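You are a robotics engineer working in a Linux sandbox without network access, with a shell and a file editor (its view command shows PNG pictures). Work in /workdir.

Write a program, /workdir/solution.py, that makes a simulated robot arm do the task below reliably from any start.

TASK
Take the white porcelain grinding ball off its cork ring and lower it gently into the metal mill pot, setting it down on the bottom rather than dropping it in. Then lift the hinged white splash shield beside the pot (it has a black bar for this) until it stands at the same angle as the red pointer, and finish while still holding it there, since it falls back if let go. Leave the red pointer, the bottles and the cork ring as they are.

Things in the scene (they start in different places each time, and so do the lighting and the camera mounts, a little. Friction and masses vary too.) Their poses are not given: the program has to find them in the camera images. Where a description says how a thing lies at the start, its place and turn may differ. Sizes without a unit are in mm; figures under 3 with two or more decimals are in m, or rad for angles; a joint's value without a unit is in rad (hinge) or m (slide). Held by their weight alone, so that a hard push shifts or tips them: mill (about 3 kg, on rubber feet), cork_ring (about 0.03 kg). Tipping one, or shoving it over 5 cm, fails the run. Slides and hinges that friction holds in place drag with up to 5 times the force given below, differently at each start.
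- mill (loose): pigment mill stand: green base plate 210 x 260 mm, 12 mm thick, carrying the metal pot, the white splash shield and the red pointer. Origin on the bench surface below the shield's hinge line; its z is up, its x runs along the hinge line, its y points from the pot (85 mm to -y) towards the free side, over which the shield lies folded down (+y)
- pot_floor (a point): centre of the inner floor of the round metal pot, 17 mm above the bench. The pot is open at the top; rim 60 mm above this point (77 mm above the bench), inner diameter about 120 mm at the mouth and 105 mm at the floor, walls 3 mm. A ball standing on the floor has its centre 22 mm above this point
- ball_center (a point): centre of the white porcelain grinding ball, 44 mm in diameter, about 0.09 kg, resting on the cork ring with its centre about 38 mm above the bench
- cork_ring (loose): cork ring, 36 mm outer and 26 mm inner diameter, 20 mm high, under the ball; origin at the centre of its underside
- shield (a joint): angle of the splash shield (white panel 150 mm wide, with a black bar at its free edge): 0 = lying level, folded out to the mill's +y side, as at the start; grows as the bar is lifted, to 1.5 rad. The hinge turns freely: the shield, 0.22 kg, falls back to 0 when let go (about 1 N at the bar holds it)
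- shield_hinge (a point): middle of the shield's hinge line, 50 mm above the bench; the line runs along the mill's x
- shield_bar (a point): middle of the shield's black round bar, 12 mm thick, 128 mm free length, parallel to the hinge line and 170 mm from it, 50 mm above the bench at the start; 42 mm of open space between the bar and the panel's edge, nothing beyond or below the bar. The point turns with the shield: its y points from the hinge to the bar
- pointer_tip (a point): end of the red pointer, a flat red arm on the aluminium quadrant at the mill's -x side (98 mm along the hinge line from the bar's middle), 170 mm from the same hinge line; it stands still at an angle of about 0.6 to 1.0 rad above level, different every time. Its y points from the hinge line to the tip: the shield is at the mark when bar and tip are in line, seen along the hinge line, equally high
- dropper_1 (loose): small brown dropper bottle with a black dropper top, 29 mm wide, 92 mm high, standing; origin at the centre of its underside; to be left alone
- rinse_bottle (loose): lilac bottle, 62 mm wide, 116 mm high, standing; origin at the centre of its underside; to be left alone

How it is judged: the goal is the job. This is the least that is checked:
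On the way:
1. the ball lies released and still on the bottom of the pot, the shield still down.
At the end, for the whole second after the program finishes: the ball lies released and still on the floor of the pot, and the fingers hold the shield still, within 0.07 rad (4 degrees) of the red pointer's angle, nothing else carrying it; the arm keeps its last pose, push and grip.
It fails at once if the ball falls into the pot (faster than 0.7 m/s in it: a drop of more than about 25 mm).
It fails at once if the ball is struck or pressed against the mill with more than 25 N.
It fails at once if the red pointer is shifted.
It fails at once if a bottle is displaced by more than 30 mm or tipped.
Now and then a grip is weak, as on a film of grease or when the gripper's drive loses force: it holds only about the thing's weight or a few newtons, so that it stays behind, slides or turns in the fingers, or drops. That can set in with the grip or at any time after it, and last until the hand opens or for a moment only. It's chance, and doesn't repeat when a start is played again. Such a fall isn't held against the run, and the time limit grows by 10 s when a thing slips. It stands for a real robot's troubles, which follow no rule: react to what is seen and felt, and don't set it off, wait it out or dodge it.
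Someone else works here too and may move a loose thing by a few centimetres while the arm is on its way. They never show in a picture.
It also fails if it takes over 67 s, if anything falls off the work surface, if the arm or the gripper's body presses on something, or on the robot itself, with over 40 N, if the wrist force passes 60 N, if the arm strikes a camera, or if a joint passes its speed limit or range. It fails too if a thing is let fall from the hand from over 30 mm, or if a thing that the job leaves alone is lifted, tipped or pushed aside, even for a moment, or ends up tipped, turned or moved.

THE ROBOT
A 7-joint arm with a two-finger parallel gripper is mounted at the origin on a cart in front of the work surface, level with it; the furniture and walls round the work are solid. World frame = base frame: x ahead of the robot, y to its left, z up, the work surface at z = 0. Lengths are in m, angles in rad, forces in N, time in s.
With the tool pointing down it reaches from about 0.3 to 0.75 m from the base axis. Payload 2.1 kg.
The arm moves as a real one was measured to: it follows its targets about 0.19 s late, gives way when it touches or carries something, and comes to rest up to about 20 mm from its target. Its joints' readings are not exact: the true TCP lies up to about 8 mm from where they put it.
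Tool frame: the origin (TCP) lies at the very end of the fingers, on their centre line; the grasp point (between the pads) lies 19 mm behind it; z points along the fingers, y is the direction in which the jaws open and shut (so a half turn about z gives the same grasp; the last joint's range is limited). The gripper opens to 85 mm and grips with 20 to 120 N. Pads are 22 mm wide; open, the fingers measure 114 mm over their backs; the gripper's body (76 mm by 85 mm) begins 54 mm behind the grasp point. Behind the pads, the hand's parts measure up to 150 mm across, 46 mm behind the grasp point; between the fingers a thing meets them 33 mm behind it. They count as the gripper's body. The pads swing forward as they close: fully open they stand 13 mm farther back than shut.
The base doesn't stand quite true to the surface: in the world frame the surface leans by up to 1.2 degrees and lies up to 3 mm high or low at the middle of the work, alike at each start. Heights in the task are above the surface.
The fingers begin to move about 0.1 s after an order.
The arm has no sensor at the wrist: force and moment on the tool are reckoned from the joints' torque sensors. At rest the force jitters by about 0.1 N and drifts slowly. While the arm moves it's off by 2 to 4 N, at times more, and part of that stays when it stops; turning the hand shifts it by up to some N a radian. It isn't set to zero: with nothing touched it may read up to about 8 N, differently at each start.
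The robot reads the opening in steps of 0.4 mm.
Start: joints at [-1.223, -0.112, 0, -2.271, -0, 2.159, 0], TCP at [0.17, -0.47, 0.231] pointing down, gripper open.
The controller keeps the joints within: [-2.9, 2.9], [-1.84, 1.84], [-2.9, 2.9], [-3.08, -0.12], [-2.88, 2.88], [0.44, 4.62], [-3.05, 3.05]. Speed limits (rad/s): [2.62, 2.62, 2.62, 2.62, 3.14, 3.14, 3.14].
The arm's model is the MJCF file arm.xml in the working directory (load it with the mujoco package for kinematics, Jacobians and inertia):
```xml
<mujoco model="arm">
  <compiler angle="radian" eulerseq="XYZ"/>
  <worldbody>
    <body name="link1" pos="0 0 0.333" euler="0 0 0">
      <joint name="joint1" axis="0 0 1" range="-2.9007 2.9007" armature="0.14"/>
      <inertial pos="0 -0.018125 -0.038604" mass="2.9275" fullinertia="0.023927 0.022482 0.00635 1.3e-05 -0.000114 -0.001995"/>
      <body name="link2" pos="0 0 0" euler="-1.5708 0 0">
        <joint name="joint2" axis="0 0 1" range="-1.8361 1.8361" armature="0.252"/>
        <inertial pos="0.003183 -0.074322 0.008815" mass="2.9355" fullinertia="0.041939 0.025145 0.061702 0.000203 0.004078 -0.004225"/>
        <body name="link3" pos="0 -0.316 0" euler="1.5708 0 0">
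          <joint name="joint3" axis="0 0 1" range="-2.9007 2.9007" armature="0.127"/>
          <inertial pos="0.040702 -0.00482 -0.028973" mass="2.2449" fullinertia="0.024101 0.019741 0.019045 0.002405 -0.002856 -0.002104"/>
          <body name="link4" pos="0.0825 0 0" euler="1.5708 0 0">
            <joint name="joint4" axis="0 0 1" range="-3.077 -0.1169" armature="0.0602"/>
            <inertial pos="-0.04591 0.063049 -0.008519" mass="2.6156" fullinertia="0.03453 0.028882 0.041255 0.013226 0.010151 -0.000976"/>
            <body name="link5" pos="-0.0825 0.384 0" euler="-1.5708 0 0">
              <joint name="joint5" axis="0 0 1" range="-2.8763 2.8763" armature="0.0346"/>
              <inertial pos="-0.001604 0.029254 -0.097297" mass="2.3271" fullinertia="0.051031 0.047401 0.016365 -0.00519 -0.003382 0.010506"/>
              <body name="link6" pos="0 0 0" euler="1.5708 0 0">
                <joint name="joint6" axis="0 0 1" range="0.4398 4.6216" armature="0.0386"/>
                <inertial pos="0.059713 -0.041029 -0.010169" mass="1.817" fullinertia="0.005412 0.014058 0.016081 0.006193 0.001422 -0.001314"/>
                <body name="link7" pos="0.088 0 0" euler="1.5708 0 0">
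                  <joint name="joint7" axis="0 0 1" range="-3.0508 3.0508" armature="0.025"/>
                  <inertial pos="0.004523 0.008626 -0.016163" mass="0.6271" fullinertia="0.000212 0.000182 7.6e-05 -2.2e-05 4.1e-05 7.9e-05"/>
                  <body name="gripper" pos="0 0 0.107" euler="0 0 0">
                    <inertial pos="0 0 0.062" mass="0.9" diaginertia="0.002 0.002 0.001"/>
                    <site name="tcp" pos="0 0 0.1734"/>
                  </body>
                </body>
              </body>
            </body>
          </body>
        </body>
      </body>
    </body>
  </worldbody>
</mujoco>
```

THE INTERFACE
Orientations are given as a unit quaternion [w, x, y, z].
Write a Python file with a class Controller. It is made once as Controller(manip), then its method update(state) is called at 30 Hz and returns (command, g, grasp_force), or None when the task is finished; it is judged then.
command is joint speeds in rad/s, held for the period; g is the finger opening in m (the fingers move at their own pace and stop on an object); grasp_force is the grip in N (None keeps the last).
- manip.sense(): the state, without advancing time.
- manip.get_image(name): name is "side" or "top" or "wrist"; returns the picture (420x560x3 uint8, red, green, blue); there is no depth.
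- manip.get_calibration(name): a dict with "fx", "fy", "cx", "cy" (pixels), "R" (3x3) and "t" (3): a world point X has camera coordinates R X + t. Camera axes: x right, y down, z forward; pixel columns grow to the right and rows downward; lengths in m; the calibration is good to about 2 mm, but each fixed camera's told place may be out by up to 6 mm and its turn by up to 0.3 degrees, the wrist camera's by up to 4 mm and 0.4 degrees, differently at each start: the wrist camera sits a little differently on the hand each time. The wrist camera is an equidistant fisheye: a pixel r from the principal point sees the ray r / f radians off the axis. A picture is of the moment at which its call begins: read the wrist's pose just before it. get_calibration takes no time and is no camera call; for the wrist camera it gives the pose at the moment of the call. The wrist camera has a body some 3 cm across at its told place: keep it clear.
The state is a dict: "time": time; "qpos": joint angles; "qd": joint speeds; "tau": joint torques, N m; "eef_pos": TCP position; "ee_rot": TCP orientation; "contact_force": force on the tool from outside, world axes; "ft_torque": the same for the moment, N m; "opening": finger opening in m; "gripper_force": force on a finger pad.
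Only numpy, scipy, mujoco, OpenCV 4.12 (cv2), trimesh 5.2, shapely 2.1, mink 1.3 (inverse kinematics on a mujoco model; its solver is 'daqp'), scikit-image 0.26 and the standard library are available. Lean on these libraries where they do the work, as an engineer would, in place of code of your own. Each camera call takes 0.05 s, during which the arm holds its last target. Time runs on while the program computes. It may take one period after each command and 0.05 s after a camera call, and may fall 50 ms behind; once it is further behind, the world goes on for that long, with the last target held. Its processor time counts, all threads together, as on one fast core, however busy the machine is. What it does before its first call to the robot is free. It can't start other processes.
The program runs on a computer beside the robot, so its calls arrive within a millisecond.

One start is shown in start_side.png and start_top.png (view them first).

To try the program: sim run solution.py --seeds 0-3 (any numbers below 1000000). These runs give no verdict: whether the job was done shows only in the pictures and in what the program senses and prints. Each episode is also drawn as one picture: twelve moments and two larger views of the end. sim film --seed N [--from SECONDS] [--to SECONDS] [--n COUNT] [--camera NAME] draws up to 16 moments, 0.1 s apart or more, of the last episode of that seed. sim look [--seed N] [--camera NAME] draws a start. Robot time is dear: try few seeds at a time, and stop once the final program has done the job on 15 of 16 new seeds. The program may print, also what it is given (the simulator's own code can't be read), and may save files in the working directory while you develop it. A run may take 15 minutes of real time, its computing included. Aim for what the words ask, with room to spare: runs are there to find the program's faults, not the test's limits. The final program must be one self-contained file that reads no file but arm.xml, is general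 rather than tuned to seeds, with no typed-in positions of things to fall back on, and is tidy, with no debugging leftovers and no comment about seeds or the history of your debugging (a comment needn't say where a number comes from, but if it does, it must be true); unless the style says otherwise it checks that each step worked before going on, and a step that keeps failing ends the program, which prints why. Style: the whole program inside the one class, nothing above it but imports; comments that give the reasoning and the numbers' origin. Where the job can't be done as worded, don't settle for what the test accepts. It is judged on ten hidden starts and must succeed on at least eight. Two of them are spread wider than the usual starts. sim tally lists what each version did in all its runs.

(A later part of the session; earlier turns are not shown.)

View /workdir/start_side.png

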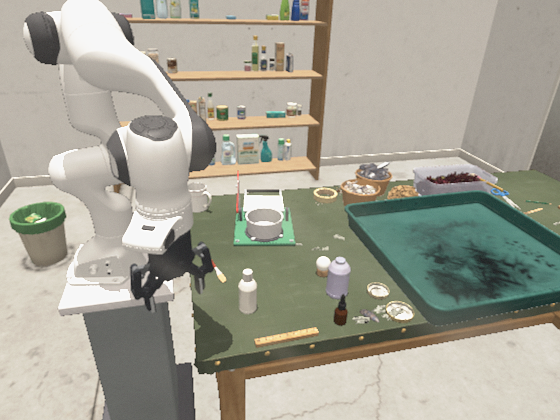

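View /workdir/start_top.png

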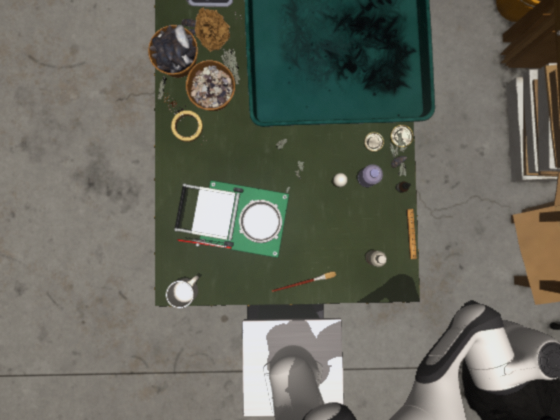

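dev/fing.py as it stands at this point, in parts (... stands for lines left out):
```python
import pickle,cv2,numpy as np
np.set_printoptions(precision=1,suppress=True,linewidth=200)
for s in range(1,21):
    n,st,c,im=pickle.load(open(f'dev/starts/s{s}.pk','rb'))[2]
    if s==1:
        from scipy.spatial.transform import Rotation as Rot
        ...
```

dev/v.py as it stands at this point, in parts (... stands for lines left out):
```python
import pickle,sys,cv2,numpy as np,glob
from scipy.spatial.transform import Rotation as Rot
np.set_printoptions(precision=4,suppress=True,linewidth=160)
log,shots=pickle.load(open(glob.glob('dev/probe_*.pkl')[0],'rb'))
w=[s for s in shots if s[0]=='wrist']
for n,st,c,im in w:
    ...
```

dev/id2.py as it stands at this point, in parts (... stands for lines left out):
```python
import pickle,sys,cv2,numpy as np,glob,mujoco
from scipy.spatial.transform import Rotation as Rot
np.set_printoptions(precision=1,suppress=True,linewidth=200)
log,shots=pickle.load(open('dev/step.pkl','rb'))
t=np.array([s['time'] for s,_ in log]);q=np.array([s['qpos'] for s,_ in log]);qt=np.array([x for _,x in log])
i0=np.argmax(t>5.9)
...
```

```bash
cd /workdir; cat > solution.py <<'E'
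from collections import deque
from types import SimpleNamespace

import cv2
import mink
import mujoco
import numpy as np
from scipy import ndimage
from scipy.spatial.transform import Rotation


class Controller:
    """Sets the grinding ball down in the pot, then holds the shield at the pointer's angle.

    The fixed cameras only say roughly where to look. Every contact is aimed with the wrist
    camera from close by, so that the errors of the joint readings cancel. The job is one
    generator, which yields once per control period. The tool always points down; at yaw 0
    its jaws move along y and its camera is on the robot's side.
    """

    class Failed(Exception):
        """The job cannot go on."""

    class Slipped(Exception):
        """The fingers have lost what they held."""

    DT = 1 / 30
    UP = np.array([0.0, 0.0, 1.0])

    # Sizes from the task; points are in the mill's frame.
    BALL_R = 0.022
    BALL_ON_RING = 0.038
    RIM = np.array([0.0, -0.085, 0.077])
    BALL_IN_POT = np.array([0.0, -0.085, 0.039])
    HINGE = np.array([0.0, 0.0, 0.050])
    BAR_REACH = 0.170
    POINTER_X = -0.098

    # The ball is held near the fingertips, this far behind the TCP: in the pot that keeps the
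    # knuckles, which are nearly as wide as its mouth, at or above the rim.
    BALL_DEPTH = 0.013
    BAR_DEPTH = 0.019    # the grasp point
    BAR_SHIFT = 0.025    # along the bar, to keep the wrist camera well away from the pointer
    BALL_JAW = 0.064     # 10 mm of play each side, yet slim between the bottles
    RELEASE_JAW = 0.051  # frees the ball without spreading the knuckles into the rim
    BAR_JAW = 0.040      # puts the inner finger in the middle of the 42 mm gap
    GRIP = 40.0
    SAFE_Z = 0.23        # fingertips above everything: the pointer reaches 0.193

    # The arm as measured in step and sine tests: it lags about five periods, joint 2 sags,
    # and each joint sticks until its target is some way off (85 % of that way is used here).
    LAG = 5
    STICTION = np.array([0.0040, 0.0150, 0.0015, 0.0130, 0.0090, 0.0135, 0.0145])
    SAG = np.array([0.0, 0.008, 0.0, 0.0, 0.0, 0.0, 0.0])
    MAX_SPEED = 2.2      # rad/s, under the lowest joint limit of 2.62

    def __init__(self, manip):
        self.manip = manip
        self.config = mink.Configuration(mujoco.MjModel.from_xml_path("arm.xml"))
        self.task = mink.FrameTask("tcp", "site", position_cost=1.0, orientation_cost=0.3)
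        # Joints 3 and 5 are not needed to point down; left still, they add no stick-slip.
        self.frozen = mink.DofFreezingTask(self.config.model, [2, 4])
        self.limits = [mink.ConfigurationLimit(self.config.model)]

        self.state = manip.sense()
        q = np.array(self.state["qpos"])
        self.config.update(q)
        self.planned = deque([q] * (self.LAG + 1), maxlen=self.LAG + 1)
        self.target, self.sent = q.copy(), q.copy()
        self.lean, self.trim = np.zeros(7), -self.SAG
        self.pos = self.tcp()
        x_axis = Rotation.from_quat(self.state["ee_rot"], scalar_first=True).apply([1, 0, 0])
        self.yaw = np.arctan2(x_axis[1], x_axis[0])
        self.home = (self.pos.copy(), self.yaw)
        self.jaw = 0.085
        self.held = None     # width of the thing in the fingers
        self.mount = None    # the wrist camera's corrected pose on the hand
        self.mill = None
        self.job = self.run()

    def update(self, state):
        self.state = state
        try:
            next(self.job)
        except StopIteration:
            return None
        except self.Failed as reason:
            print(f"Stopped at {state['time']:.1f} s: {reason}")
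            return None
        speed = np.clip((self.target - self.sent) / self.DT, -self.MAX_SPEED, self.MAX_SPEED)
        self.sent += speed * self.DT
        return speed, self.jaw, self.GRIP

    # ------------------------------------------------------------------ the job

    def run(self):
        self.calibrate_wrist(self.look("wrist"))
        top = self.look("top")
        self.mill = self.find_mill(top)
        yield from self.load_ball(top)
        yield from self.raise_shield()

    def report(self, text):
        print(f"{self.state['time']:5.1f} s  {text}")

    def load_ball(self, first_top):
        """Get the ball to rest in the pot, fetching it again if it slips away."""
        guesses = self.ball_guesses(first_top, self.look("side"))
        for _ in range(5):
            try:
                ball = yield from self.visit(guesses)
                if not self.in_pot(ball):
                    yield from self.pick_ball(ball)
                    yield from self.place_ball()
            except self.Slipped:
                self.report("the ball slipped out of the fingers")
                self.held, self.jaw = None, self.RELEASE_JAW
                yield from self.move(self.above(self.pos, max(self.pos[2], 0.13)))
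            if (yield from self.ball_rests_in_pot()):
                self.report("the ball rests in the pot")
                return
            guesses = yield from self.search_lost_ball(first_top)
        raise self.Failed("the ball did not get into the pot in five tries")

    def visit(self, guesses):
        """Hover over each guess in turn until the wrist camera confirms the ball."""
        self.jaw = self.BALL_JAW
        for guess in guesses[:3]:
            yield from self.travel(self.above(guess, self.SAFE_Z), -np.pi / 2)
            ball = self.find_ball(self.look("wrist"), guess, 0.07)
            if ball is not None:
                return ball
        raise self.Failed("the ball is nowhere to be seen")

    def search_lost_ball(self, first_top):
        """Clear the top camera's view, and wait until the best guess stops rolling."""
        yield from self.travel(*self.home)
        last = None
        for _ in range(12):
            guesses = self.ball_guesses(self.look("top"), self.look("side"))
            if last and guesses and np.linalg.norm(guesses[0] - last[0]) < 0.005:
                break
            last = guesses
            yield from self.wait(0.2)
        return guesses

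    def pick_ball(self, ball):
        for _ in range(5):
            ball, reached = yield from self.reach_ball(ball)
            if reached and (yield from self.grip_ball(ball)):
                return
            yield from self.move(self.above(self.pos, 0.15))
            yield from self.move(self.above(ball, self.SAFE_Z))
            ball = self.find_ball(self.look("wrist"), ball, 0.07)
            if ball is None:
                raise self.Slipped
        raise self.Failed("could not get hold of the ball in five tries")

    def reach_ball(self, ball):
        """From above, put the open fingers round the ball, looking again at every stop.

        Returns the ball's place, and whether the fingers got there with nothing moved.
        """
        views = [self.look(name) for name in ("wrist", "top", "side")]
        yaw, _ = self.choose_yaw(ball, views)
        yield from self.move(self.above(ball, 0.15), yaw)  # still above the bottles
        for stop, height in enumerate((0.040, -self.BALL_DEPTH, None)):
            view = self.look("wrist")
            seen = self.find_ball(view, ball, 0.05 if stop == 0 else 0.012)
            if seen is None or np.linalg.norm((seen - ball)[:2]) > 0.012:
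                self.report("the ball is not where it was")
                return ball, False
            ball = seen
            if stop == 0:
                views = [views[0], view, self.look("side")]
                yaw, room = self.choose_yaw(ball, views, keep=yaw)
                if room < 0:
                    self.report("no room for the fingers round the ball")
                    return ball, False
                if yaw != self.yaw:
                    yield from self.move(self.above(ball, 0.15), yaw)
            if height is not None:
                yield from self.move(ball + height * self.UP, speed=0.12, tol=0.001)
        # Closing off centre would drag the ball, and the light cork ring with it.
        yield from self.centre_on(ball - self.BALL_DEPTH * self.UP)
        return ball, True

    def grip_ball(self, ball):
        """Close, lift a little and see that the ball came along; if not, put it back."""
        seat = self.pos.copy()
        for _ in range(3):
            if (yield from self.close_on(2 * self.BALL_R)):
                before = self.ball_in_hand()
                yield from self.move(seat + 0.008 * self.UP, speed=0.03, tol=0.003)
                after = self.ball_in_hand()
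                if before is not None and after is not None \
                        and np.linalg.norm(after - before) < 0.003:
                    self.held = 2 * self.BALL_R
                    return True
                yield from self.move(seat, speed=0.03, tol=0.002)
            self.report("the grip on the ball did not hold")
            yield from self.open_to(self.BALL_JAW)
            seen = self.find_ball(self.look("wrist"), ball, 0.012)
            if seen is None or np.linalg.norm(seen - ball) > 0.004:
                break
            yield from self.centre_on(seen - self.BALL_DEPTH * self.UP)
        return False

    def place_ball(self):
        # At 0.145 the ball clears bottles and pot; from beyond the hinge it must clear the pointer.
        height = 0.145 if self.to_mill(self.pos)[1] < -0.06 else self.SAFE_Z
        yield from self.move(self.above(self.pos, height), speed=0.2, tol=0.01)
        yield from self.move(self.above(self.to_world(self.RIM), height), self.mill_yaw() - np.pi / 2,
                             speed=0.25)
        for _ in range(4):
            yield from self.update_mill()
            offset = self.ball_in_hand()
            if offset is None:
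                raise self.Slipped
            rest = self.to_world(self.BALL_IN_POT) - offset
            # The ball waits 15 mm above the rim while the pot is checked once more.
            yield from self.move(self.above(rest, self.pos[2]))
            yield from self.move(rest + 0.075 * self.UP, speed=0.1, tol=0.002)
            yield from self.update_mill()
            rest = self.to_world(self.BALL_IN_POT) - offset
            if np.linalg.norm((rest - self.pos)[:2]) > 0.006:
                self.report("the mill is not where it was")
                continue
            yield from self.move(rest + 0.012 * self.UP, speed=0.08, tol=0.003)
            if (yield from self.touch_down(rest[2])):
                self.held = None
                yield from self.open_to(self.RELEASE_JAW)
                yield from self.move(self.above(self.pos, 0.13), speed=0.15, tol=0.005)
                return
            self.report("the ball did not meet the floor where expected")
            yield from self.move(self.above(self.pos, 0.145), speed=0.1)
        raise self.Failed("could not set the ball down on the pot's floor")

    def touch_down(self, expected_z):
        """Creep down until the floor pushes back, then take the push off again."""
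        yield from self.wait(0.1)
        zero = self.state["contact_force"][2]
        trim, start = self.trim.copy(), self.pos.copy()
        for step in range(1, 60):
            self.servo(start - 0.015 * step * self.DT * self.UP, self.yaw)
            yield
            self.check_hold()
            # 5 N is above the force reading's error in motion and far below the 25 N allowed.
            if self.state["contact_force"][2] - zero > 5.0:
                z = self.tcp()[2]
                self.trim = trim
                for _ in range(self.LAG + 1):
                    self.servo(self.above(start, z), self.yaw, correct=False)
                    yield
                return abs(z - expected_z) < 0.007
        return False

    def ball_rests_in_pot(self):
        """From above the pot, watch until the ball lies still on its floor."""
        self.jaw = 0.085
        over = self.above(self.to_world(self.RIM), 0.13)
        if np.linalg.norm((over - self.pos)[:2]) > 0.08:
            return False
        yield from self.move(over, self.mill_yaw() - np.pi / 2, tol=0.005)
        last, misses = None, 0
        for _ in range(30):
            ball = self.find_ball(self.look("wrist"), self.to_world(self.BALL_IN_POT), 0.035,
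                                  any_contrast=True)
            if ball is None or not self.in_pot(ball):
                ball, misses = None, misses + 1
                if misses == 3:
                    return False
            elif last is not None and np.linalg.norm((ball - last)[:2]) < 0.001:
                return True
            last = ball
            yield from self.wait(0.25)
        raise self.Failed("the ball keeps rolling in the pot")

    def in_pot(self, ball):
        offset = self.to_mill(ball) - self.BALL_IN_POT
        return np.hypot(*offset[:2]) < 0.04 and abs(offset[2]) < 0.012

    def raise_shield(self):
        angle = yield from self.read_pointer()
        for _ in range(4):
            try:
                if (yield from self.grip_bar()) and (yield from self.lift_bar(angle)):
                    return
            except self.Slipped:
                self.report("the bar slipped out of the fingers")
            self.held = None
            yield from self.open_to(self.BAR_JAW)
            yield from self.move(self.above(self.pos, max(self.pos[2], 0.12)), tol=0.005)
        raise self.Failed("could not bring the shield to the pointer in four tries")

    def read_pointer(self):
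        """Read the pointer from beside its plane, until two views agree."""
        readings = []
        for x, y in ((0.03, -0.02), (0.06, 0.02), (0.03, 0.03), (0.0, -0.02)):
            yield from self.travel(self.to_world([x, y, self.SAFE_Z + 0.01]),
                                   self.mill_yaw() - np.pi / 2)
            view = yield from self.update_mill()
            angle = self.pointer_angle(view)
            if angle is None:
                continue
            for other in readings:
                if abs(angle - other) < 0.02:
                    self.report(f"the pointer stands at {(angle + other) / 2:.3f} rad")
                    return (angle + other) / 2
            readings.append(angle)
        raise self.Failed(f"could not read the pointer (readings: {readings})")

    def bar(self, angle):
        """Where the shield's bar is gripped, when it stands at this angle."""
        reach = self.BAR_REACH * np.array([0.0, np.cos(angle), np.sin(angle)])
        return self.to_world(self.HINGE + reach + [self.BAR_SHIFT, 0.0, 0.0])

    def grip_bar(self):
        self.jaw = self.BAR_JAW
        if self.pos[2] > 0.2:
            yield from self.travel(self.above(self.bar(0), self.SAFE_Z), self.mill_yaw())
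        for height in (0.10, 0.03):
            yield from self.update_mill()
            if np.linalg.norm((self.bar(0) - self.pos)[:2]) > 0.008:
                yield from self.move(self.above(self.bar(0), self.pos[2]), self.mill_yaw())
            yield from self.move(self.bar(0) + height * self.UP, self.mill_yaw(), speed=0.2)
        yield from self.update_mill()
        if np.linalg.norm((self.bar(0) - self.pos)[:2]) > 0.008:
            self.report("the mill is not where it was")
            return False
        yield from self.move(self.bar(0) - self.BAR_DEPTH * self.UP, speed=0.1, tol=0.001)
        if not (yield from self.close_on(0.012)):
            self.report("the fingers did not close on the bar")
            return False
        self.held = 0.012
        return True

    def lift_bar(self, goal):
        """Swing the shield up, correcting by what the camera sees; or lay it down again.

        The hand stays upright and the round bar turns between the pads.
        """
        angle = 0.0
        yield from self.swing(0.0, goal)
        for _ in range(4):
            yield from self.wait(0.2)
            angle = self.shield_angle(self.look("wrist"))
            if angle is None:
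                break
            depth = (self.bar(angle) - self.tcp())[2]
            self.report(f"the shield stands at {angle:.3f} rad, {depth * 1000:.0f} mm deep in the fingers")
            if depth < 0.007:
                break
            if abs(angle - goal) < 0.015:
                return True
            yield from self.swing(angle, goal)
        self.report("the shield is not safely at the mark; laying it down to grip again")
        yield from self.swing(angle or goal, 0.02)
        return False

    def swing(self, start, end):
        """Carry the bar along its arc. Along the radius the hinge decides, not the arm."""
        offset = self.tcp() - self.bar(start)
        steps = int((0.7 + 2.6 * abs(end - start)) / self.DT)
        for step in range(1, steps + 12):
            angle = start + (end - start) * self.ease(min(step / steps, 1.0))
            radial = self.mill.R @ [0.0, np.cos(angle), np.sin(angle)]
            self.servo(self.bar(angle) + offset, self.yaw, slack=radial)
            yield
            self.check_hold()

    def update_mill(self):
        """Fit the mill anew in a wrist picture, since it may have been moved."""
        for span, turn in ((0.06, 0.2), (0.10, 0.4), (0.10, 0.4)):
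            view = self.look("wrist")
            mill, _, support = self.fit_mill(view, self.search_mill(view, self.mill, span, span, turn, 0.002))
            if support > 0.5:
                self.mill = mill
                return view
            yield from self.wait(0.3)
        raise self.Failed("the wrist camera does not find the mill")

    # ------------------------------------------------------------------ arm and fingers

    def tcp(self):
        return np.array(self.state["eef_pos"])

    @staticmethod
    def above(point, z):
        return np.array([point[0], point[1], z])

    @staticmethod
    def ease(u):
        """Minimum-jerk progress; its peak rate is 1.875 times the mean."""
        return u ** 3 * (10 - 15 * u + 6 * u * u)

    @staticmethod
    def tool_axes(yaw):
        return Rotation.from_euler("z", yaw).as_matrix() @ np.diag([1.0, -1.0, -1.0])

    def servo(self, pos, yaw, slack=None, correct=True):
        """One period of tracking: the arm is to be at this pose LAG periods from now.

        Each joint's target leans past the plan by the joint's stiction, the way it has to
        go, and an integrator trims the rest. Errors along `slack` are not fought.
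        """
        self.pos, self.yaw = np.array(pos), yaw
        turn = mink.SO3.from_matrix(self.tool_axes(yaw))
        self.task.set_target(mink.SE3.from_rotation_and_translation(turn, self.pos))
        for _ in range(2):
            rate = mink.solve_ik(self.config, [self.task], 1.0, "daqp", damping=1e-6,
                                 limits=self.limits, constraints=[self.frozen])
            self.config.integrate_inplace(rate, 1.0)
        q = self.config.q
        step = q - self.planned[-1]
        self.planned.append(q)

        error = (self.planned[0] - self.state["qpos"]) * correct
        if slack is not None:
            jacobian = self.config.get_frame_jacobian("tcp", "site")
            jacobian[:, [2, 4]] = 0.0
            twist = np.r_[self.tool_axes(yaw).T @ slack, 0.0, 0.0, 0.0]
            error -= np.linalg.pinv(jacobian, 1e-2) @ twist * (twist @ jacobian @ error)
        # Errors in fast motion come from the inexact lag and must not be integrated.
        pace = np.abs(q - self.planned[0]) / (self.LAG * self.DT)
        stuck = (pace < 0.01) & (np.abs(error) > 0.0008) & (np.abs(self.state["qd"]) < 0.005)
        self.lean = np.clip(self.lean + step / 0.001 + 0.25 * np.sign(error) * stuck, -1, 1)
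        self.trim = np.clip(self.trim + 2.5 * self.DT * error / (1 + (pace / 0.2) ** 2), -0.03, 0.03)
        self.target = q + self.lean * self.STICTION + self.trim

    def move(self, pos, yaw=None, speed=0.3, tol=0.003):
        """Go in a straight line at this peak speed, and settle to within `tol` if possible."""
        start, start_yaw = self.pos, self.yaw
        yaw = start_yaw if yaw is None else yaw
        distance, turn = np.linalg.norm(pos - start), abs(yaw - start_yaw)
        # The root keeps the acceleration under 1.2 m/s^2; the hand turns at up to 1.7 rad/s.
        duration = max(1.875 * distance / speed, 2.2 * np.sqrt(distance), 1.1 * turn, 0.1)
        steps = int(duration / self.DT)
        zero = np.array(self.state["contact_force"])
        for step in range(1, steps + 36):
            u = self.ease(min(step / steps, 1.0))
            self.servo(start + u * (pos - start), start_yaw + u * (yaw - start_yaw))
            yield
            self.check_hold()
            if np.linalg.norm(self.state["contact_force"] - zero) > 22.0:
                self.target = np.array(self.state["qpos"])
                yield
                raise self.Failed("the hand ran into something")
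            if step >= steps + self.LAG and np.linalg.norm(self.tcp() - pos) < tol \
                    and np.abs(self.state["qd"]).max() < 0.03:
                return

    def travel(self, pos, yaw):
        """Cross the bench above everything on it."""
        if self.pos[2] < self.SAFE_Z - 0.02:
            yield from self.move(self.above(self.pos, self.SAFE_Z), speed=0.4, tol=0.02)
        yield from self.move(pos, yaw, speed=0.45, tol=0.008)

    def centre_on(self, pos):
        """Correct the last millimetres; across the jaws counts most."""
        for _ in range(2):
            error = np.abs((pos - self.tcp()) @ self.tool_axes(self.yaw))
            if (error < [0.002, 0.0008, 0.002]).all():
                return
            yield from self.move(pos, speed=0.03, tol=0.0008)

    def wait(self, seconds):
        for _ in range(round(seconds / self.DT)):
            yield
            self.check_hold()

    def check_hold(self):
        if self.held is not None and self.state["opening"] < self.held - 0.005:
            raise self.Slipped

    def close_on(self, width):
        """Close slowly, so as not to knock the thing; say whether it is between the pads."""
        while self.jaw > width - 0.004:
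            self.jaw -= 0.05 * self.DT
            yield
        self.jaw = 0.0
        yield from self.wait(0.35)
        return abs(self.state["opening"] - width) < 0.004

    def open_to(self, width):
        self.jaw = width
        for _ in range(30):
            yield
            if self.state["opening"] > width - 0.002:
                yield from self.wait(0.1)
                return
        raise self.Failed("the fingers do not open")

    # ------------------------------------------------------------------ pictures

    def look(self, name):
        """A picture with its camera's pose (R: camera axes in the world, p: its place)."""
        self.state = self.manip.sense()
        calibration = self.manip.get_calibration(name)
        return self.make_view(name, self.state, calibration, self.manip.get_image(name))

    def make_view(self, name, state, calibration, image):
        R = np.array(calibration["R"]).T
        view = SimpleNamespace(
            fisheye=name == "wrist", R=R, p=-R @ calibration["t"],
            focal=np.array([calibration["fx"], calibration["fy"]]),
            centre=np.array([calibration["cx"], calibration["cy"]]),
            tool=Rotation.from_quat(state["ee_rot"], scalar_first=True).as_matrix(),
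            tcp=np.array(state["eef_pos"]), rgb=image.astype(np.float32),
            clear=np.ones(image.shape[:2], np.float32))
        # The weakest channel: high on white and metal, low on bench, plate, cork and pointer.
        view.white = np.minimum(np.minimum(view.rgb[..., 0], view.rgb[..., 1]), view.rgb[..., 2])
        if view.fisheye and self.mount is not None:
            view.R, view.p = view.tool @ self.mount.R, view.tcp + view.tool @ self.mount.p
            self.mask_hand(view, state["opening"] / 2)
        return view

    def mask_hand(self, view, half):
        """Mark what the hand hides: boxes (x, y, z ranges) round pads, links and body."""
        back = self.pad_setback(2 * half)
        boxes = [((-0.03, 0.03), (-0.09, 0.09), (-0.12, -0.087))]
        for side in (1, -1):
            boxes += [((-0.012, 0.012), (side * (half - 0.001), side * (half + 0.013)), (-0.04 - back, -back)),
                      ((-0.017, 0.017), (side * half, side * (half + 0.034)), (-0.07 - back, -0.04 - back)),
                      ((-0.021, 0.021), (side * 0.01, side * 0.08), (-0.1, -0.06 - back))]
        for box in boxes:
            corners = np.stack(np.meshgrid(*box), -1).reshape(-1, 3)
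            pixels = self.project(view, corners @ view.tool.T + view.tcp)
            cv2.fillConvexPoly(view.clear, cv2.convexHull(pixels.astype(np.int32)), 0.0)

    @staticmethod
    def pad_setback(opening):
        """How far the fingertips stand behind the TCP: 13 mm fully open, along an arc."""
        return 0.013 * (opening / 0.085) ** 2.6

    @staticmethod
    def project(view, points):
        x = (points - view.p) @ view.R
        if view.fisheye:
            r = np.hypot(x[..., 0], x[..., 1]) + 1e-12
            scale = np.arctan2(r, x[..., 2]) / r
        else:
            scale = 1 / x[..., 2]
        return x[..., :2] * scale[..., None] * view.focal + view.centre

    @staticmethod
    def sample(image, pixels):
        """Bilinear values at a 2-D array of pixels; zero outside the picture."""
        return cv2.remap(image, pixels.astype(np.float32), None, cv2.INTER_LINEAR)

    @staticmethod
    def unit(vectors):
        return vectors / np.linalg.norm(vectors, axis=-1, keepdims=True)

    def fit_edges(self, view, model, sigma, reaches, any_contrast=False):
        """Fit a model's outline to the picture's edges.

        model(x) gives points on edges, the edges' directions, and directions to their darker
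        sides. Each round looks `reach` pixels across every edge for the step in brightness and
        solves for x robustly, with a prior of width `sigma`. Returns x and the share of the
        visible points that lie on an edge.
        """
        x = np.zeros(len(sigma))
        for reach in reaches:
            points, along, dark = model(x)
            pixels = self.project(view, points)
            normal = self.unit(self.project(view, points + 1e-3 * along) - pixels)[:, ::-1] * [1, -1]
            normal *= np.sign(((self.project(view, points + 1e-3 * dark) - pixels) * normal).sum(1))[:, None]
            steps = np.arange(-reach - 1.5, reach + 1.6, 0.5)
            probes = pixels[:, None] + steps[:, None] * normal[:, None]
            profile, steps = self.sample(view.white, probes), steps[1:-1]
            clear = self.sample(view.clear, probes) > 0.99
            drop = (profile[:, :-2] - profile[:, 2:]) * (clear[:, :-2] & clear[:, 2:])
            drop = np.abs(drop) if any_contrast else np.maximum(drop, 0)
            contrast = drop / (profile[:, :-2] + profile[:, 2:] + 20)
            best = (np.minimum(contrast, 0.3) * np.exp(-0.5 * (steps / reach) ** 2)).argmax(1)
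            mass = drop ** 2 * (np.abs(steps - steps[best, None]) <= 1.5)
            offset = mass @ steps / (mass.sum(1) + 1e-9)
            visible = clear[:, len(steps) // 2 - 2:len(steps) // 2 + 5].all(1)
            found = visible & (contrast[np.arange(len(best)), best] > (0.012 if any_contrast else 0.03))

            slopes = np.array([((self.project(view, model(x + 1e-4 * e)[0]) - pixels) * normal).sum(1)
                               for e in np.eye(len(x))]).T / 1e-4
            change = np.zeros(len(x))
            for scale in np.maximum(reach / np.array([1, 2, 3, 3]), 0.7):
                weight = found / (1 + ((offset - slopes @ change) / scale) ** 2) ** 2
                change = np.linalg.solve(slopes.T @ (weight[:, None] * slopes) + np.diag(sigma ** -2.0),
                                         slopes.T @ (weight * offset) - x / sigma ** 2)
            x = x + change
        on_edge = found & (np.abs(offset - slopes @ change) < 1.2)
        return x, on_edge.sum() / max(visible.sum(), len(points) / 4)

    @staticmethod
    def line(a, b, dark, count):
        """Edge points from a to b (in mm), in the form that fit_edges takes."""
        points = np.linspace(a, b, count) / 1000
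        along = np.subtract(b, a) / np.linalg.norm(np.subtract(b, a))
        return np.array([points, np.tile(along, (count, 1)), np.tile(dark, (count, 1))])

    def rod(self, a, b, radius, eye, bright, count):
        """Both edges of a round rod (in mm), as seen from `eye`."""
        points, along, _ = self.line(a, b, (0, 0, 0), count)
        out = self.unit(np.cross(along, points - eye))
        return np.concatenate([[points + side * radius / 1000 * out, along, side * bright * out]
                               for side in (1, -1)], axis=1)

    def calibrate_wrist(self, view):
        """Correct the wrist camera's told place from the open pads, dark against the floor."""
        edges = np.concatenate([edge for s in (1, -1) for edge in (
            self.line((-10.2, s * 44, -13.4), (-10.2, s * 48, -13.4), (1, 0, 0), 6),
            self.line((-7, s * 43, -13), (6, s * 43, -13), (0, s, 0), 12),
            self.line((11, s * 43, -19), (11, s * 43, -36), (0, s, 0), 12))], axis=1)
        view.R, view.p = view.tool.T @ view.R, view.tool.T @ (view.p - view.tcp)
        shift, support = self.fit_edges(view, lambda x: (edges[0] - x, edges[1], edges[2]),
                                        np.full(3, 0.003), (20, 12, 6, 3, 2, 2))
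        if support < 0.5 or np.abs(shift).max() > 0.009:
            raise self.Failed("the wrist camera does not see the pads where they should be")
        self.mount = SimpleNamespace(R=view.R, p=view.p + shift)

    # ------------------------------------------------------------------ seeing the mill

    def to_world(self, point):
        return self.mill.R @ point + self.mill.p

    def to_mill(self, point):
        return (point - self.mill.p) @ self.mill.R

    def mill_yaw(self):
        return np.arctan2(self.mill.R[1, 0], self.mill.R[0, 0])

    def mill_edges(self, eye, angle):
        """Rim, hinge shaft and shield, in the mill's frame.

        Sizes that the task does not give were measured in wrist pictures.
        """
        around = np.linspace(0, 2 * np.pi, 48, endpoint=False)
        out = np.c_[np.cos(around), np.sin(around), 0 * around]
        along = np.cross(self.UP, out)
        fixed = [[self.RIM + 0.063 * out, along, out], [self.RIM + 0.059 * out, along, -out],
                 self.rod((-58, 0, 50), (58, 0, 50), 5, eye, 1, 12)]
        lift = Rotation.from_euler("x", angle).as_matrix()
        eye = (eye - self.HINGE) @ lift
        shield = [self.rod((-58, 170, 0), (58, 170, 0), 6, eye, -1, 16),
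                  self.line((-62, 122, 1), (62, 122, 1), (0, 1, 0), 20),
                  self.line((-62, 9, 1), (62, 9, 1), (0, -1, 0), 12)]
        for s in (1, -1):
            shield += [self.rod((s * 70, 128, 0), (s * 70, 160, 0), 4, eye, 1, 8),
                       self.line((s * 75, 16, 1), (s * 75, 116, 1), (s, 0, 0), 12)]
        shield = np.concatenate(shield, axis=1) @ lift.T
        shield[0] += self.HINGE
        return np.concatenate(fixed + [shield], axis=1)

    def find_mill(self, top):
        """Search all of the bench that the arm can reach."""
        middle = SimpleNamespace(R=np.eye(3), p=np.array([0.5, 0.0, 0.0]))
        mill = self.search_mill(top, middle, 0.28, 0.42, 0.9, 0.004)
        return self.search_mill(top, mill, 0.012, 0.012, 0.08, 0.002)

    def search_mill(self, view, guess, span_x, span_y, turn, cell):
        """Slide and turn the mill's outline over the picture, with the shield down.

        The picture is flattened onto the level of the rim, the shield and the plate; each part
        scores by the contrast across its edges there. Returns the best pose.
        """
        edges = self.mill_edges((view.p - guess.p) @ guess.R, 0.0)
        plate = np.concatenate([self.line((-95, -162, 12), (95, -162, 12), (0, -1, 0), 20),
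                                self.line((-105, -150, 12), (-105, 85, 12), (-1, 0, 0), 20),
                                self.line((105, -150, 12), (105, 85, 12), (1, 0, 0), 20)], axis=1)
        red, green = view.rgb[..., 0], view.rgb[..., 1]
        greenness = np.clip((green - red) / (green + red + 20), 0, 0.25) * 3
        brightness = np.log(view.white + 15)
        on_rim = edges[0, :, 2] > 0.07
        layers = ((0.077, brightness, edges[:, on_rim]), (0.051, brightness, edges[:, ~on_rim]),
                  (0.012, greenness, plate))

        nx, ny, pad = round(span_x / cell), round(span_y / cell), round(0.21 / cell)
        grid = np.mgrid[-nx - pad:nx + pad + 1, -ny - pad:ny + pad + 1].transpose(1, 2, 0) * cell
        flat = grid @ guess.R[:, :2].T + guess.p
        turns = np.linspace(-turn, turn, 2 * round(turn * 0.05 / cell) + 1)
        scores = np.zeros((len(turns), 2 * nx + 1, 2 * ny + 1), np.float32)
        for z, image, (points, _, dark) in layers:
            pixels = self.project(view, flat + z * guess.R[:, 2])
            level = self.sample(image, pixels)
            clear = cv2.erode(self.sample(view.clear, pixels), np.ones((3, 3))) > 0.99
            slope = -np.array([cv2.Sobel(level, -1, 0, 1), cv2.Sobel(level, -1, 1, 0)]) / 4
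            slope *= clear / (np.hypot(*slope) + 0.3)  # saturated, so that shade matters little
            for score, angle in zip(scores, turns):
                spin = Rotation.from_euler("z", angle).as_matrix()[:2].T
                cells = np.round(points @ spin / cell).astype(int) + pad
                for (i, j), (dx, dy) in zip(cells, (dark @ spin).astype(np.float32)):
                    window = slope[:, i:i + 2 * nx + 1, j:j + 2 * ny + 1]
                    score += dx * window[0] + dy * window[1]
        k, i, j = np.unravel_index(scores.argmax(), scores.shape)
        return SimpleNamespace(R=guess.R @ Rotation.from_euler("z", turns[k]).as_matrix(),
                               p=guess.p + guess.R[:, :2] @ [(i - nx) * cell, (j - ny) * cell])

    def fit_mill(self, view, guess, angle=0.0, sigma=(0.01, 0.01, 0.004, 0.004, 0.004, 0.03, 1e-5)):
        """Refine the mill's place, tilt and yaw and the shield's angle, within `sigma` of each."""
        def pose(x):
            return SimpleNamespace(R=guess.R @ Rotation.from_rotvec(x[3:6]).as_matrix(), p=guess.p + x[:3])

        def model(x):
            mill = pose(x)
            edges = self.mill_edges(eye, angle + x[6]) if abs(x[6]) > 1e-5 else resting
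            return edges[0] @ mill.R.T + mill.p, edges[1] @ mill.R.T, edges[2] @ mill.R.T

        eye = (view.p - guess.p) @ guess.R
        resting = self.mill_edges(eye, angle)
        x, support = self.fit_edges(view, model, np.array(sigma), (7, 5, 3, 2, 2))
        return pose(x), angle + x[6], support

    def shield_angle(self, view):
        """The angle of the held shield, or None if it is not seen in the fingers."""
        # Between upright pads the bar may slide up or down but not sideways, so the hand's
        # distance from the hinge gives the first guess.
        reach = self.to_mill(view.tcp + self.BAR_DEPTH * self.UP)[1]
        guess = np.arccos(np.clip(reach / self.BAR_REACH, -1, 1))
        sigma = (0.002, 0.002, 0.002, 0.003, 0.003, 0.005, 0.05)
        _, angle, support = self.fit_mill(view, self.mill, guess, sigma)
        return angle if support > 0.4 else None

    def pointer_angle(self, view):
        """The direction in which red runs out from the hinge, in the pointer's plane."""
        radii, angles = np.arange(0.07, 0.166, 0.002)[:, None], np.arange(0.3, 1.4, 0.002)
        points = np.stack(np.broadcast_arrays(self.POINTER_X, radii * np.cos(angles), radii * np.sin(angles)), -1)
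        rgb = self.sample(view.rgb, self.project(view, (points + self.HINGE) @ self.mill.R.T + self.mill.p))
        other = rgb[..., 1:].max(-1)
        red = (rgb[..., 0] > 1.8 * other) & (rgb[..., 0] > other + 25)
        peak = angles[ndimage.gaussian_filter1d(red.mean(0), 8).argmax()]
        red &= np.abs(angles - peak) * radii < 0.012
        rows = red.sum(1) > 2
        return np.median(red[rows] @ angles / red[rows].sum(1)) if rows.mean() > 0.6 else None

    # ------------------------------------------------------------------ seeing the ball

    def ball_outline(self, view, centres, scale, count):
        """Points round each ball's silhouette, and the directions outwards there."""
        ray = centres - view.p
        distance = np.linalg.norm(ray, axis=-1, keepdims=True)
        u = self.unit(np.cross(ray, view.R[:, 0]))
        v = self.unit(np.cross(ray, u))
        around = np.linspace(0, 2 * np.pi, count, endpoint=False)[:, None]
        out = np.cos(around) * u[..., None, :] + np.sin(around) * v[..., None, :]
        radius = scale * self.BALL_R / np.sqrt(1 - (self.BALL_R / distance) ** 2)
        return centres[..., None, :] + radius[..., None] * out, out

    def disc_scores(self, view, centres, margin, any_contrast=False):
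        """How much each place looks like a colourless ball, brighter than its surroundings."""
        def ring(image, scale):
            return self.sample(image, self.project(view, self.ball_outline(view, centres, scale, 20)[0]))

        inside = ring(view.rgb, 1 - margin)
        contrast = np.log((inside.min(-1) + 15) / (ring(view.white, 1 + margin) + 15))
        contrast = np.abs(contrast) if any_contrast else contrast
        colour = (np.ptp(inside, axis=-1) / (inside.max(-1) + 15)).mean(1)
        return np.tanh(2 * contrast).mean(1) - 2 * np.maximum(colour - 0.1, 0)

    def ball_guesses(self, top, side):
        """Likely places of the ball, best first.

        From above a bottle or a dish can look like it; the side view tells them apart.
        """
        grid = np.mgrid[0.2:0.8:0.003, -0.5:0.5:0.003].reshape(2, -1).T
        places = np.c_[grid, np.full(len(grid), self.BALL_ON_RING)]
        white = self.sample(top.white, self.project(top, places).reshape(200, -1, 2)).ravel()
        reach = np.hypot(*grid.T)
        places = places[(white > 1.5 * np.median(white)) & (reach > 0.27) & (reach < 0.78)][:30000]
        scores = self.disc_scores(top, places, 0.25)
        jitter = np.mgrid[-0.015:0.016:0.003, 0:1, -0.024:0.013:0.003].reshape(3, -1).T
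        ranked = []
        while len(ranked) < 6 and scores.max() > 0.3:
            place = places[scores.argmax()]
            ranked.append((scores.max() + self.disc_scores(side, place + jitter, 0.25).max(), place))
            scores[np.linalg.norm(places - place, axis=1) < 0.04] = -1
        return [place for _, place in sorted(ranked, key=lambda item: -item[0])]

    def find_ball(self, view, guess, span, any_contrast=False):
        """The ball's centre within `span` of the guess, or None; its size gives its distance."""
        steps = np.linspace(-span, span, 2 * min(round(span / 0.002), 24) + 1)
        places = guess + np.stack(np.meshgrid(steps, steps, 0.0), -1).reshape(-1, 3)
        scores = self.disc_scores(view, places, 0.12, any_contrast)
        for _ in range(3):
            place = places[scores.argmax()]
            ball = self.fit_ball(view, place, any_contrast)
            # Whatever is round and white but higher than a ball on its ring is a bottle's top.
            if ball is not None and 0.005 < ball[2] < self.BALL_ON_RING + 0.022:
                return ball
            scores[np.linalg.norm(places - place, axis=1) < 0.015] = -1
        return None

    def fit_ball(self, view, guess, any_contrast=False):
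        def model(x):
            points, out = self.ball_outline(view, guess + x, 1.0, 72)
            return points, np.cross(self.unit(guess - view.p), out), out

        x, support = self.fit_edges(view, model, np.full(3, 0.02), (8, 5, 3, 2, 2), any_contrast)
        return guess + x if support > 0.6 else None

    def ball_in_hand(self):
        """The held ball's centre as seen from the TCP, in world axes, or None."""
        view = self.look("wrist")
        for depth in (self.BALL_DEPTH, self.BALL_DEPTH - 0.008):
            ball = self.fit_ball(view, view.tcp - depth * view.tool[:, 2], any_contrast=True)
            if ball is not None:
                return ball - view.tcp
        return None

    def choose_yaw(self, ball, views, keep=None):
        """The yaw that leaves the hand most room round the ball, and that room.

        Space counts as free where some camera sees the green of bench or plate through it; the
        rest may be a bottle or the pot. The yaw `keep` is kept as long as it has room.
        """
        grid = np.mgrid[-0.11:0.111:0.004, -0.11:0.111:0.004, 0.0:0.095:0.008].reshape(3, -1, 12).transpose(1, 2, 0)
        solid = np.hypot(grid[..., 0], grid[..., 1]) > 0.034  # not the ball itself
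        for view in views:
            pixels = self.project(view, ball + grid)
            red, green, blue = np.moveaxis(self.sample(view.rgb, pixels), -1, 0)
            free = (green > 1.02 * red) & (green > 1.16 * blue) & (view_clear := self.sample(view.clear, pixels) > 0.99)
            solid &= ~free
        solid = ndimage.binary_opening(solid.reshape(56, 56, 12), np.ones((2, 2, 2)))
        points = grid.reshape(56, 56, 12, 3)[solid]

        # Half sizes of pads, knuckles and body, and the height above the ball where each begins.
        half = self.BALL_JAW / 2
        parts = ((0.011, half + 0.015, -0.012), (0.020, half + 0.033, 0.022), (0.038, half + 0.033, 0.060))

        def room(yaw):
            x, y = np.abs(points @ self.tool_axes(yaw)[:, :2]).T
            gaps = [np.max([x - dx, y - dy, z - points[:, 2]], axis=0) for dx, dy, z in parts]
            return np.min(gaps, initial=0.025)

        if keep is not None and room(keep) > 0.008:
            return keep, room(keep)
        yaws = np.radians(np.arange(-150, 31, 7.5))
        yaws = yaws[np.abs(np.arctan2(ball[1], ball[0]) - yaws) < 2.7]  # the last joint's range
        best = max(yaws, key=lambda yaw: room(yaw) - 0.002 * abs(yaw - self.yaw))
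        return best, room(best)
E
cat > dev/off.py <<'E'
import sys,pickle,glob,cv2,numpy as np,time
sys.path.insert(0,'/workdir')
from solution import Controller,Rotation,SimpleNamespace as NS
np.set_printoptions(precision=1,suppress=True,linewidth=200)
class M:
    def __init__(s,st): s.st=st
    def sense(s): return s.st
def mk(shots):
    c=Controller(M(shots[0][1])); c.calibrate_wrist(c.make_view(*[s for s in shots if s[0]=='wrist'][0])); return c
def draw(c,v,P,col=(255,0,0),im=None,k=1):
    if im is None:
        im=(v.rgb[...,::-1]*(1-.0*v.clear[...,None])).astype(np.uint8); im[cv2.Canny((v.clear*255).astype(np.uint8),50,100)>0]=(0,255,255); im=cv2.resize(im,None,fx=k,fy=k)
    for a in c.project(v,P): cv2.circle(im,tuple(np.round((a+.5)*k-.5).astype(int).tolist()),1 if k>1 else 0,col,-1)
    return im
def dmill(c,v,m,a=0,k=1): return draw(c,v,c.mill_edges((v.p-m.p)@m.R,a)[0]@m.R.T+m.p,k=k)
def tile(ims,n,f='dev/m.png'):
    ims=ims+[0*ims[0]]*(-len(ims)%n); cv2.imwrite(f,np.vstack([np.hstack(ims[i:i+n]) for i in range(0,len(ims),n)]))
if __name__=='__main__':
    o=[]
    for s in range(1,21):
        sh=pickle.load(open(f'dev/starts/s{s}.pk','rb'));c=mk(sh);top,side=c.make_view(*sh[0]),c.make_view(*sh[1])
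        t=time.process_time();c.mill=c.find_mill(top);t1=time.process_time();g=c.ball_guesses(top,side);t2=time.process_time()
        print(s,c.mill.p*1e3,round(c.mill_yaw(),2),np.array(g)[:,:2].ravel()*1e3,round(t1-t,2),round(t2-t1,2),c.choose_yaw(g[0],[top,side]))
        im=dmill(c,top,c.mill);draw(c,top,c.ball_outline(top,g[0],1.3,30)[0],(0,0,255),im);o.append(im[90:330,130:450])
    tile(o,5);o=[]
    for f in glob.glob('dev/probe_*.pkl')+['dev/step.pkl']:
        sh=pickle.load(open(f,'rb'))[1];c=mk(sh);c.mill=c.find_mill(c.make_view(*sh[0]));g=c.ball_guesses(c.make_view(*sh[0]),c.make_view(*sh[1]));w=[s for s in sh if s[0]=='wrist']
        for s in (w[3:] if len(w)>5 else w[1:3]):
            v=c.make_view(*s);t=time.process_time();m=c.search_mill(v,c.mill,.06,.06,.2,.002);t1=time.process_time();c.mill,a,sup=c.fit_mill(v,m);t2=time.process_time()
            b=c.find_ball(v,g[0],.07)
            print(m.p*1e3,c.mill.p*1e3,Rotation.from_matrix(c.mill.R).as_rotvec(True),sup,c.pointer_angle(v),t1-t,t2-t1,b if b is None else b*1e3);o.append(dmill(c,v,c.mill))
    tile(o,3,'dev/m2.png')
E
python dev/off.py
```

View /workdir/dev/m.png

View /workdir/dev/m2.png

```text
Traceback (most recent call last):
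  File "/workdir/dev/off.py", line 22, in <module>
    t=time.process_time();c.mill=c.find_mill(top);t1=time.process_time();g=c.ball_guesses(top,side);t2=time.process_time()
                                                                           ~~~~~~~~~~~~~~^^^^^^^^^^
  File "/workdir/solution.py", line 765, in ball_guesses
    white = self.sample(top.white, self.project(top, places).reshape(200, -1, 2)).ravel()
                                   ~~~~~~~~~~~~~~~~~~~~~~~~~~~~~~~~~^^^^^^^^^^^^
ValueError: cannot reshape array of size 134268 into shape (200,newaxis,2)
```

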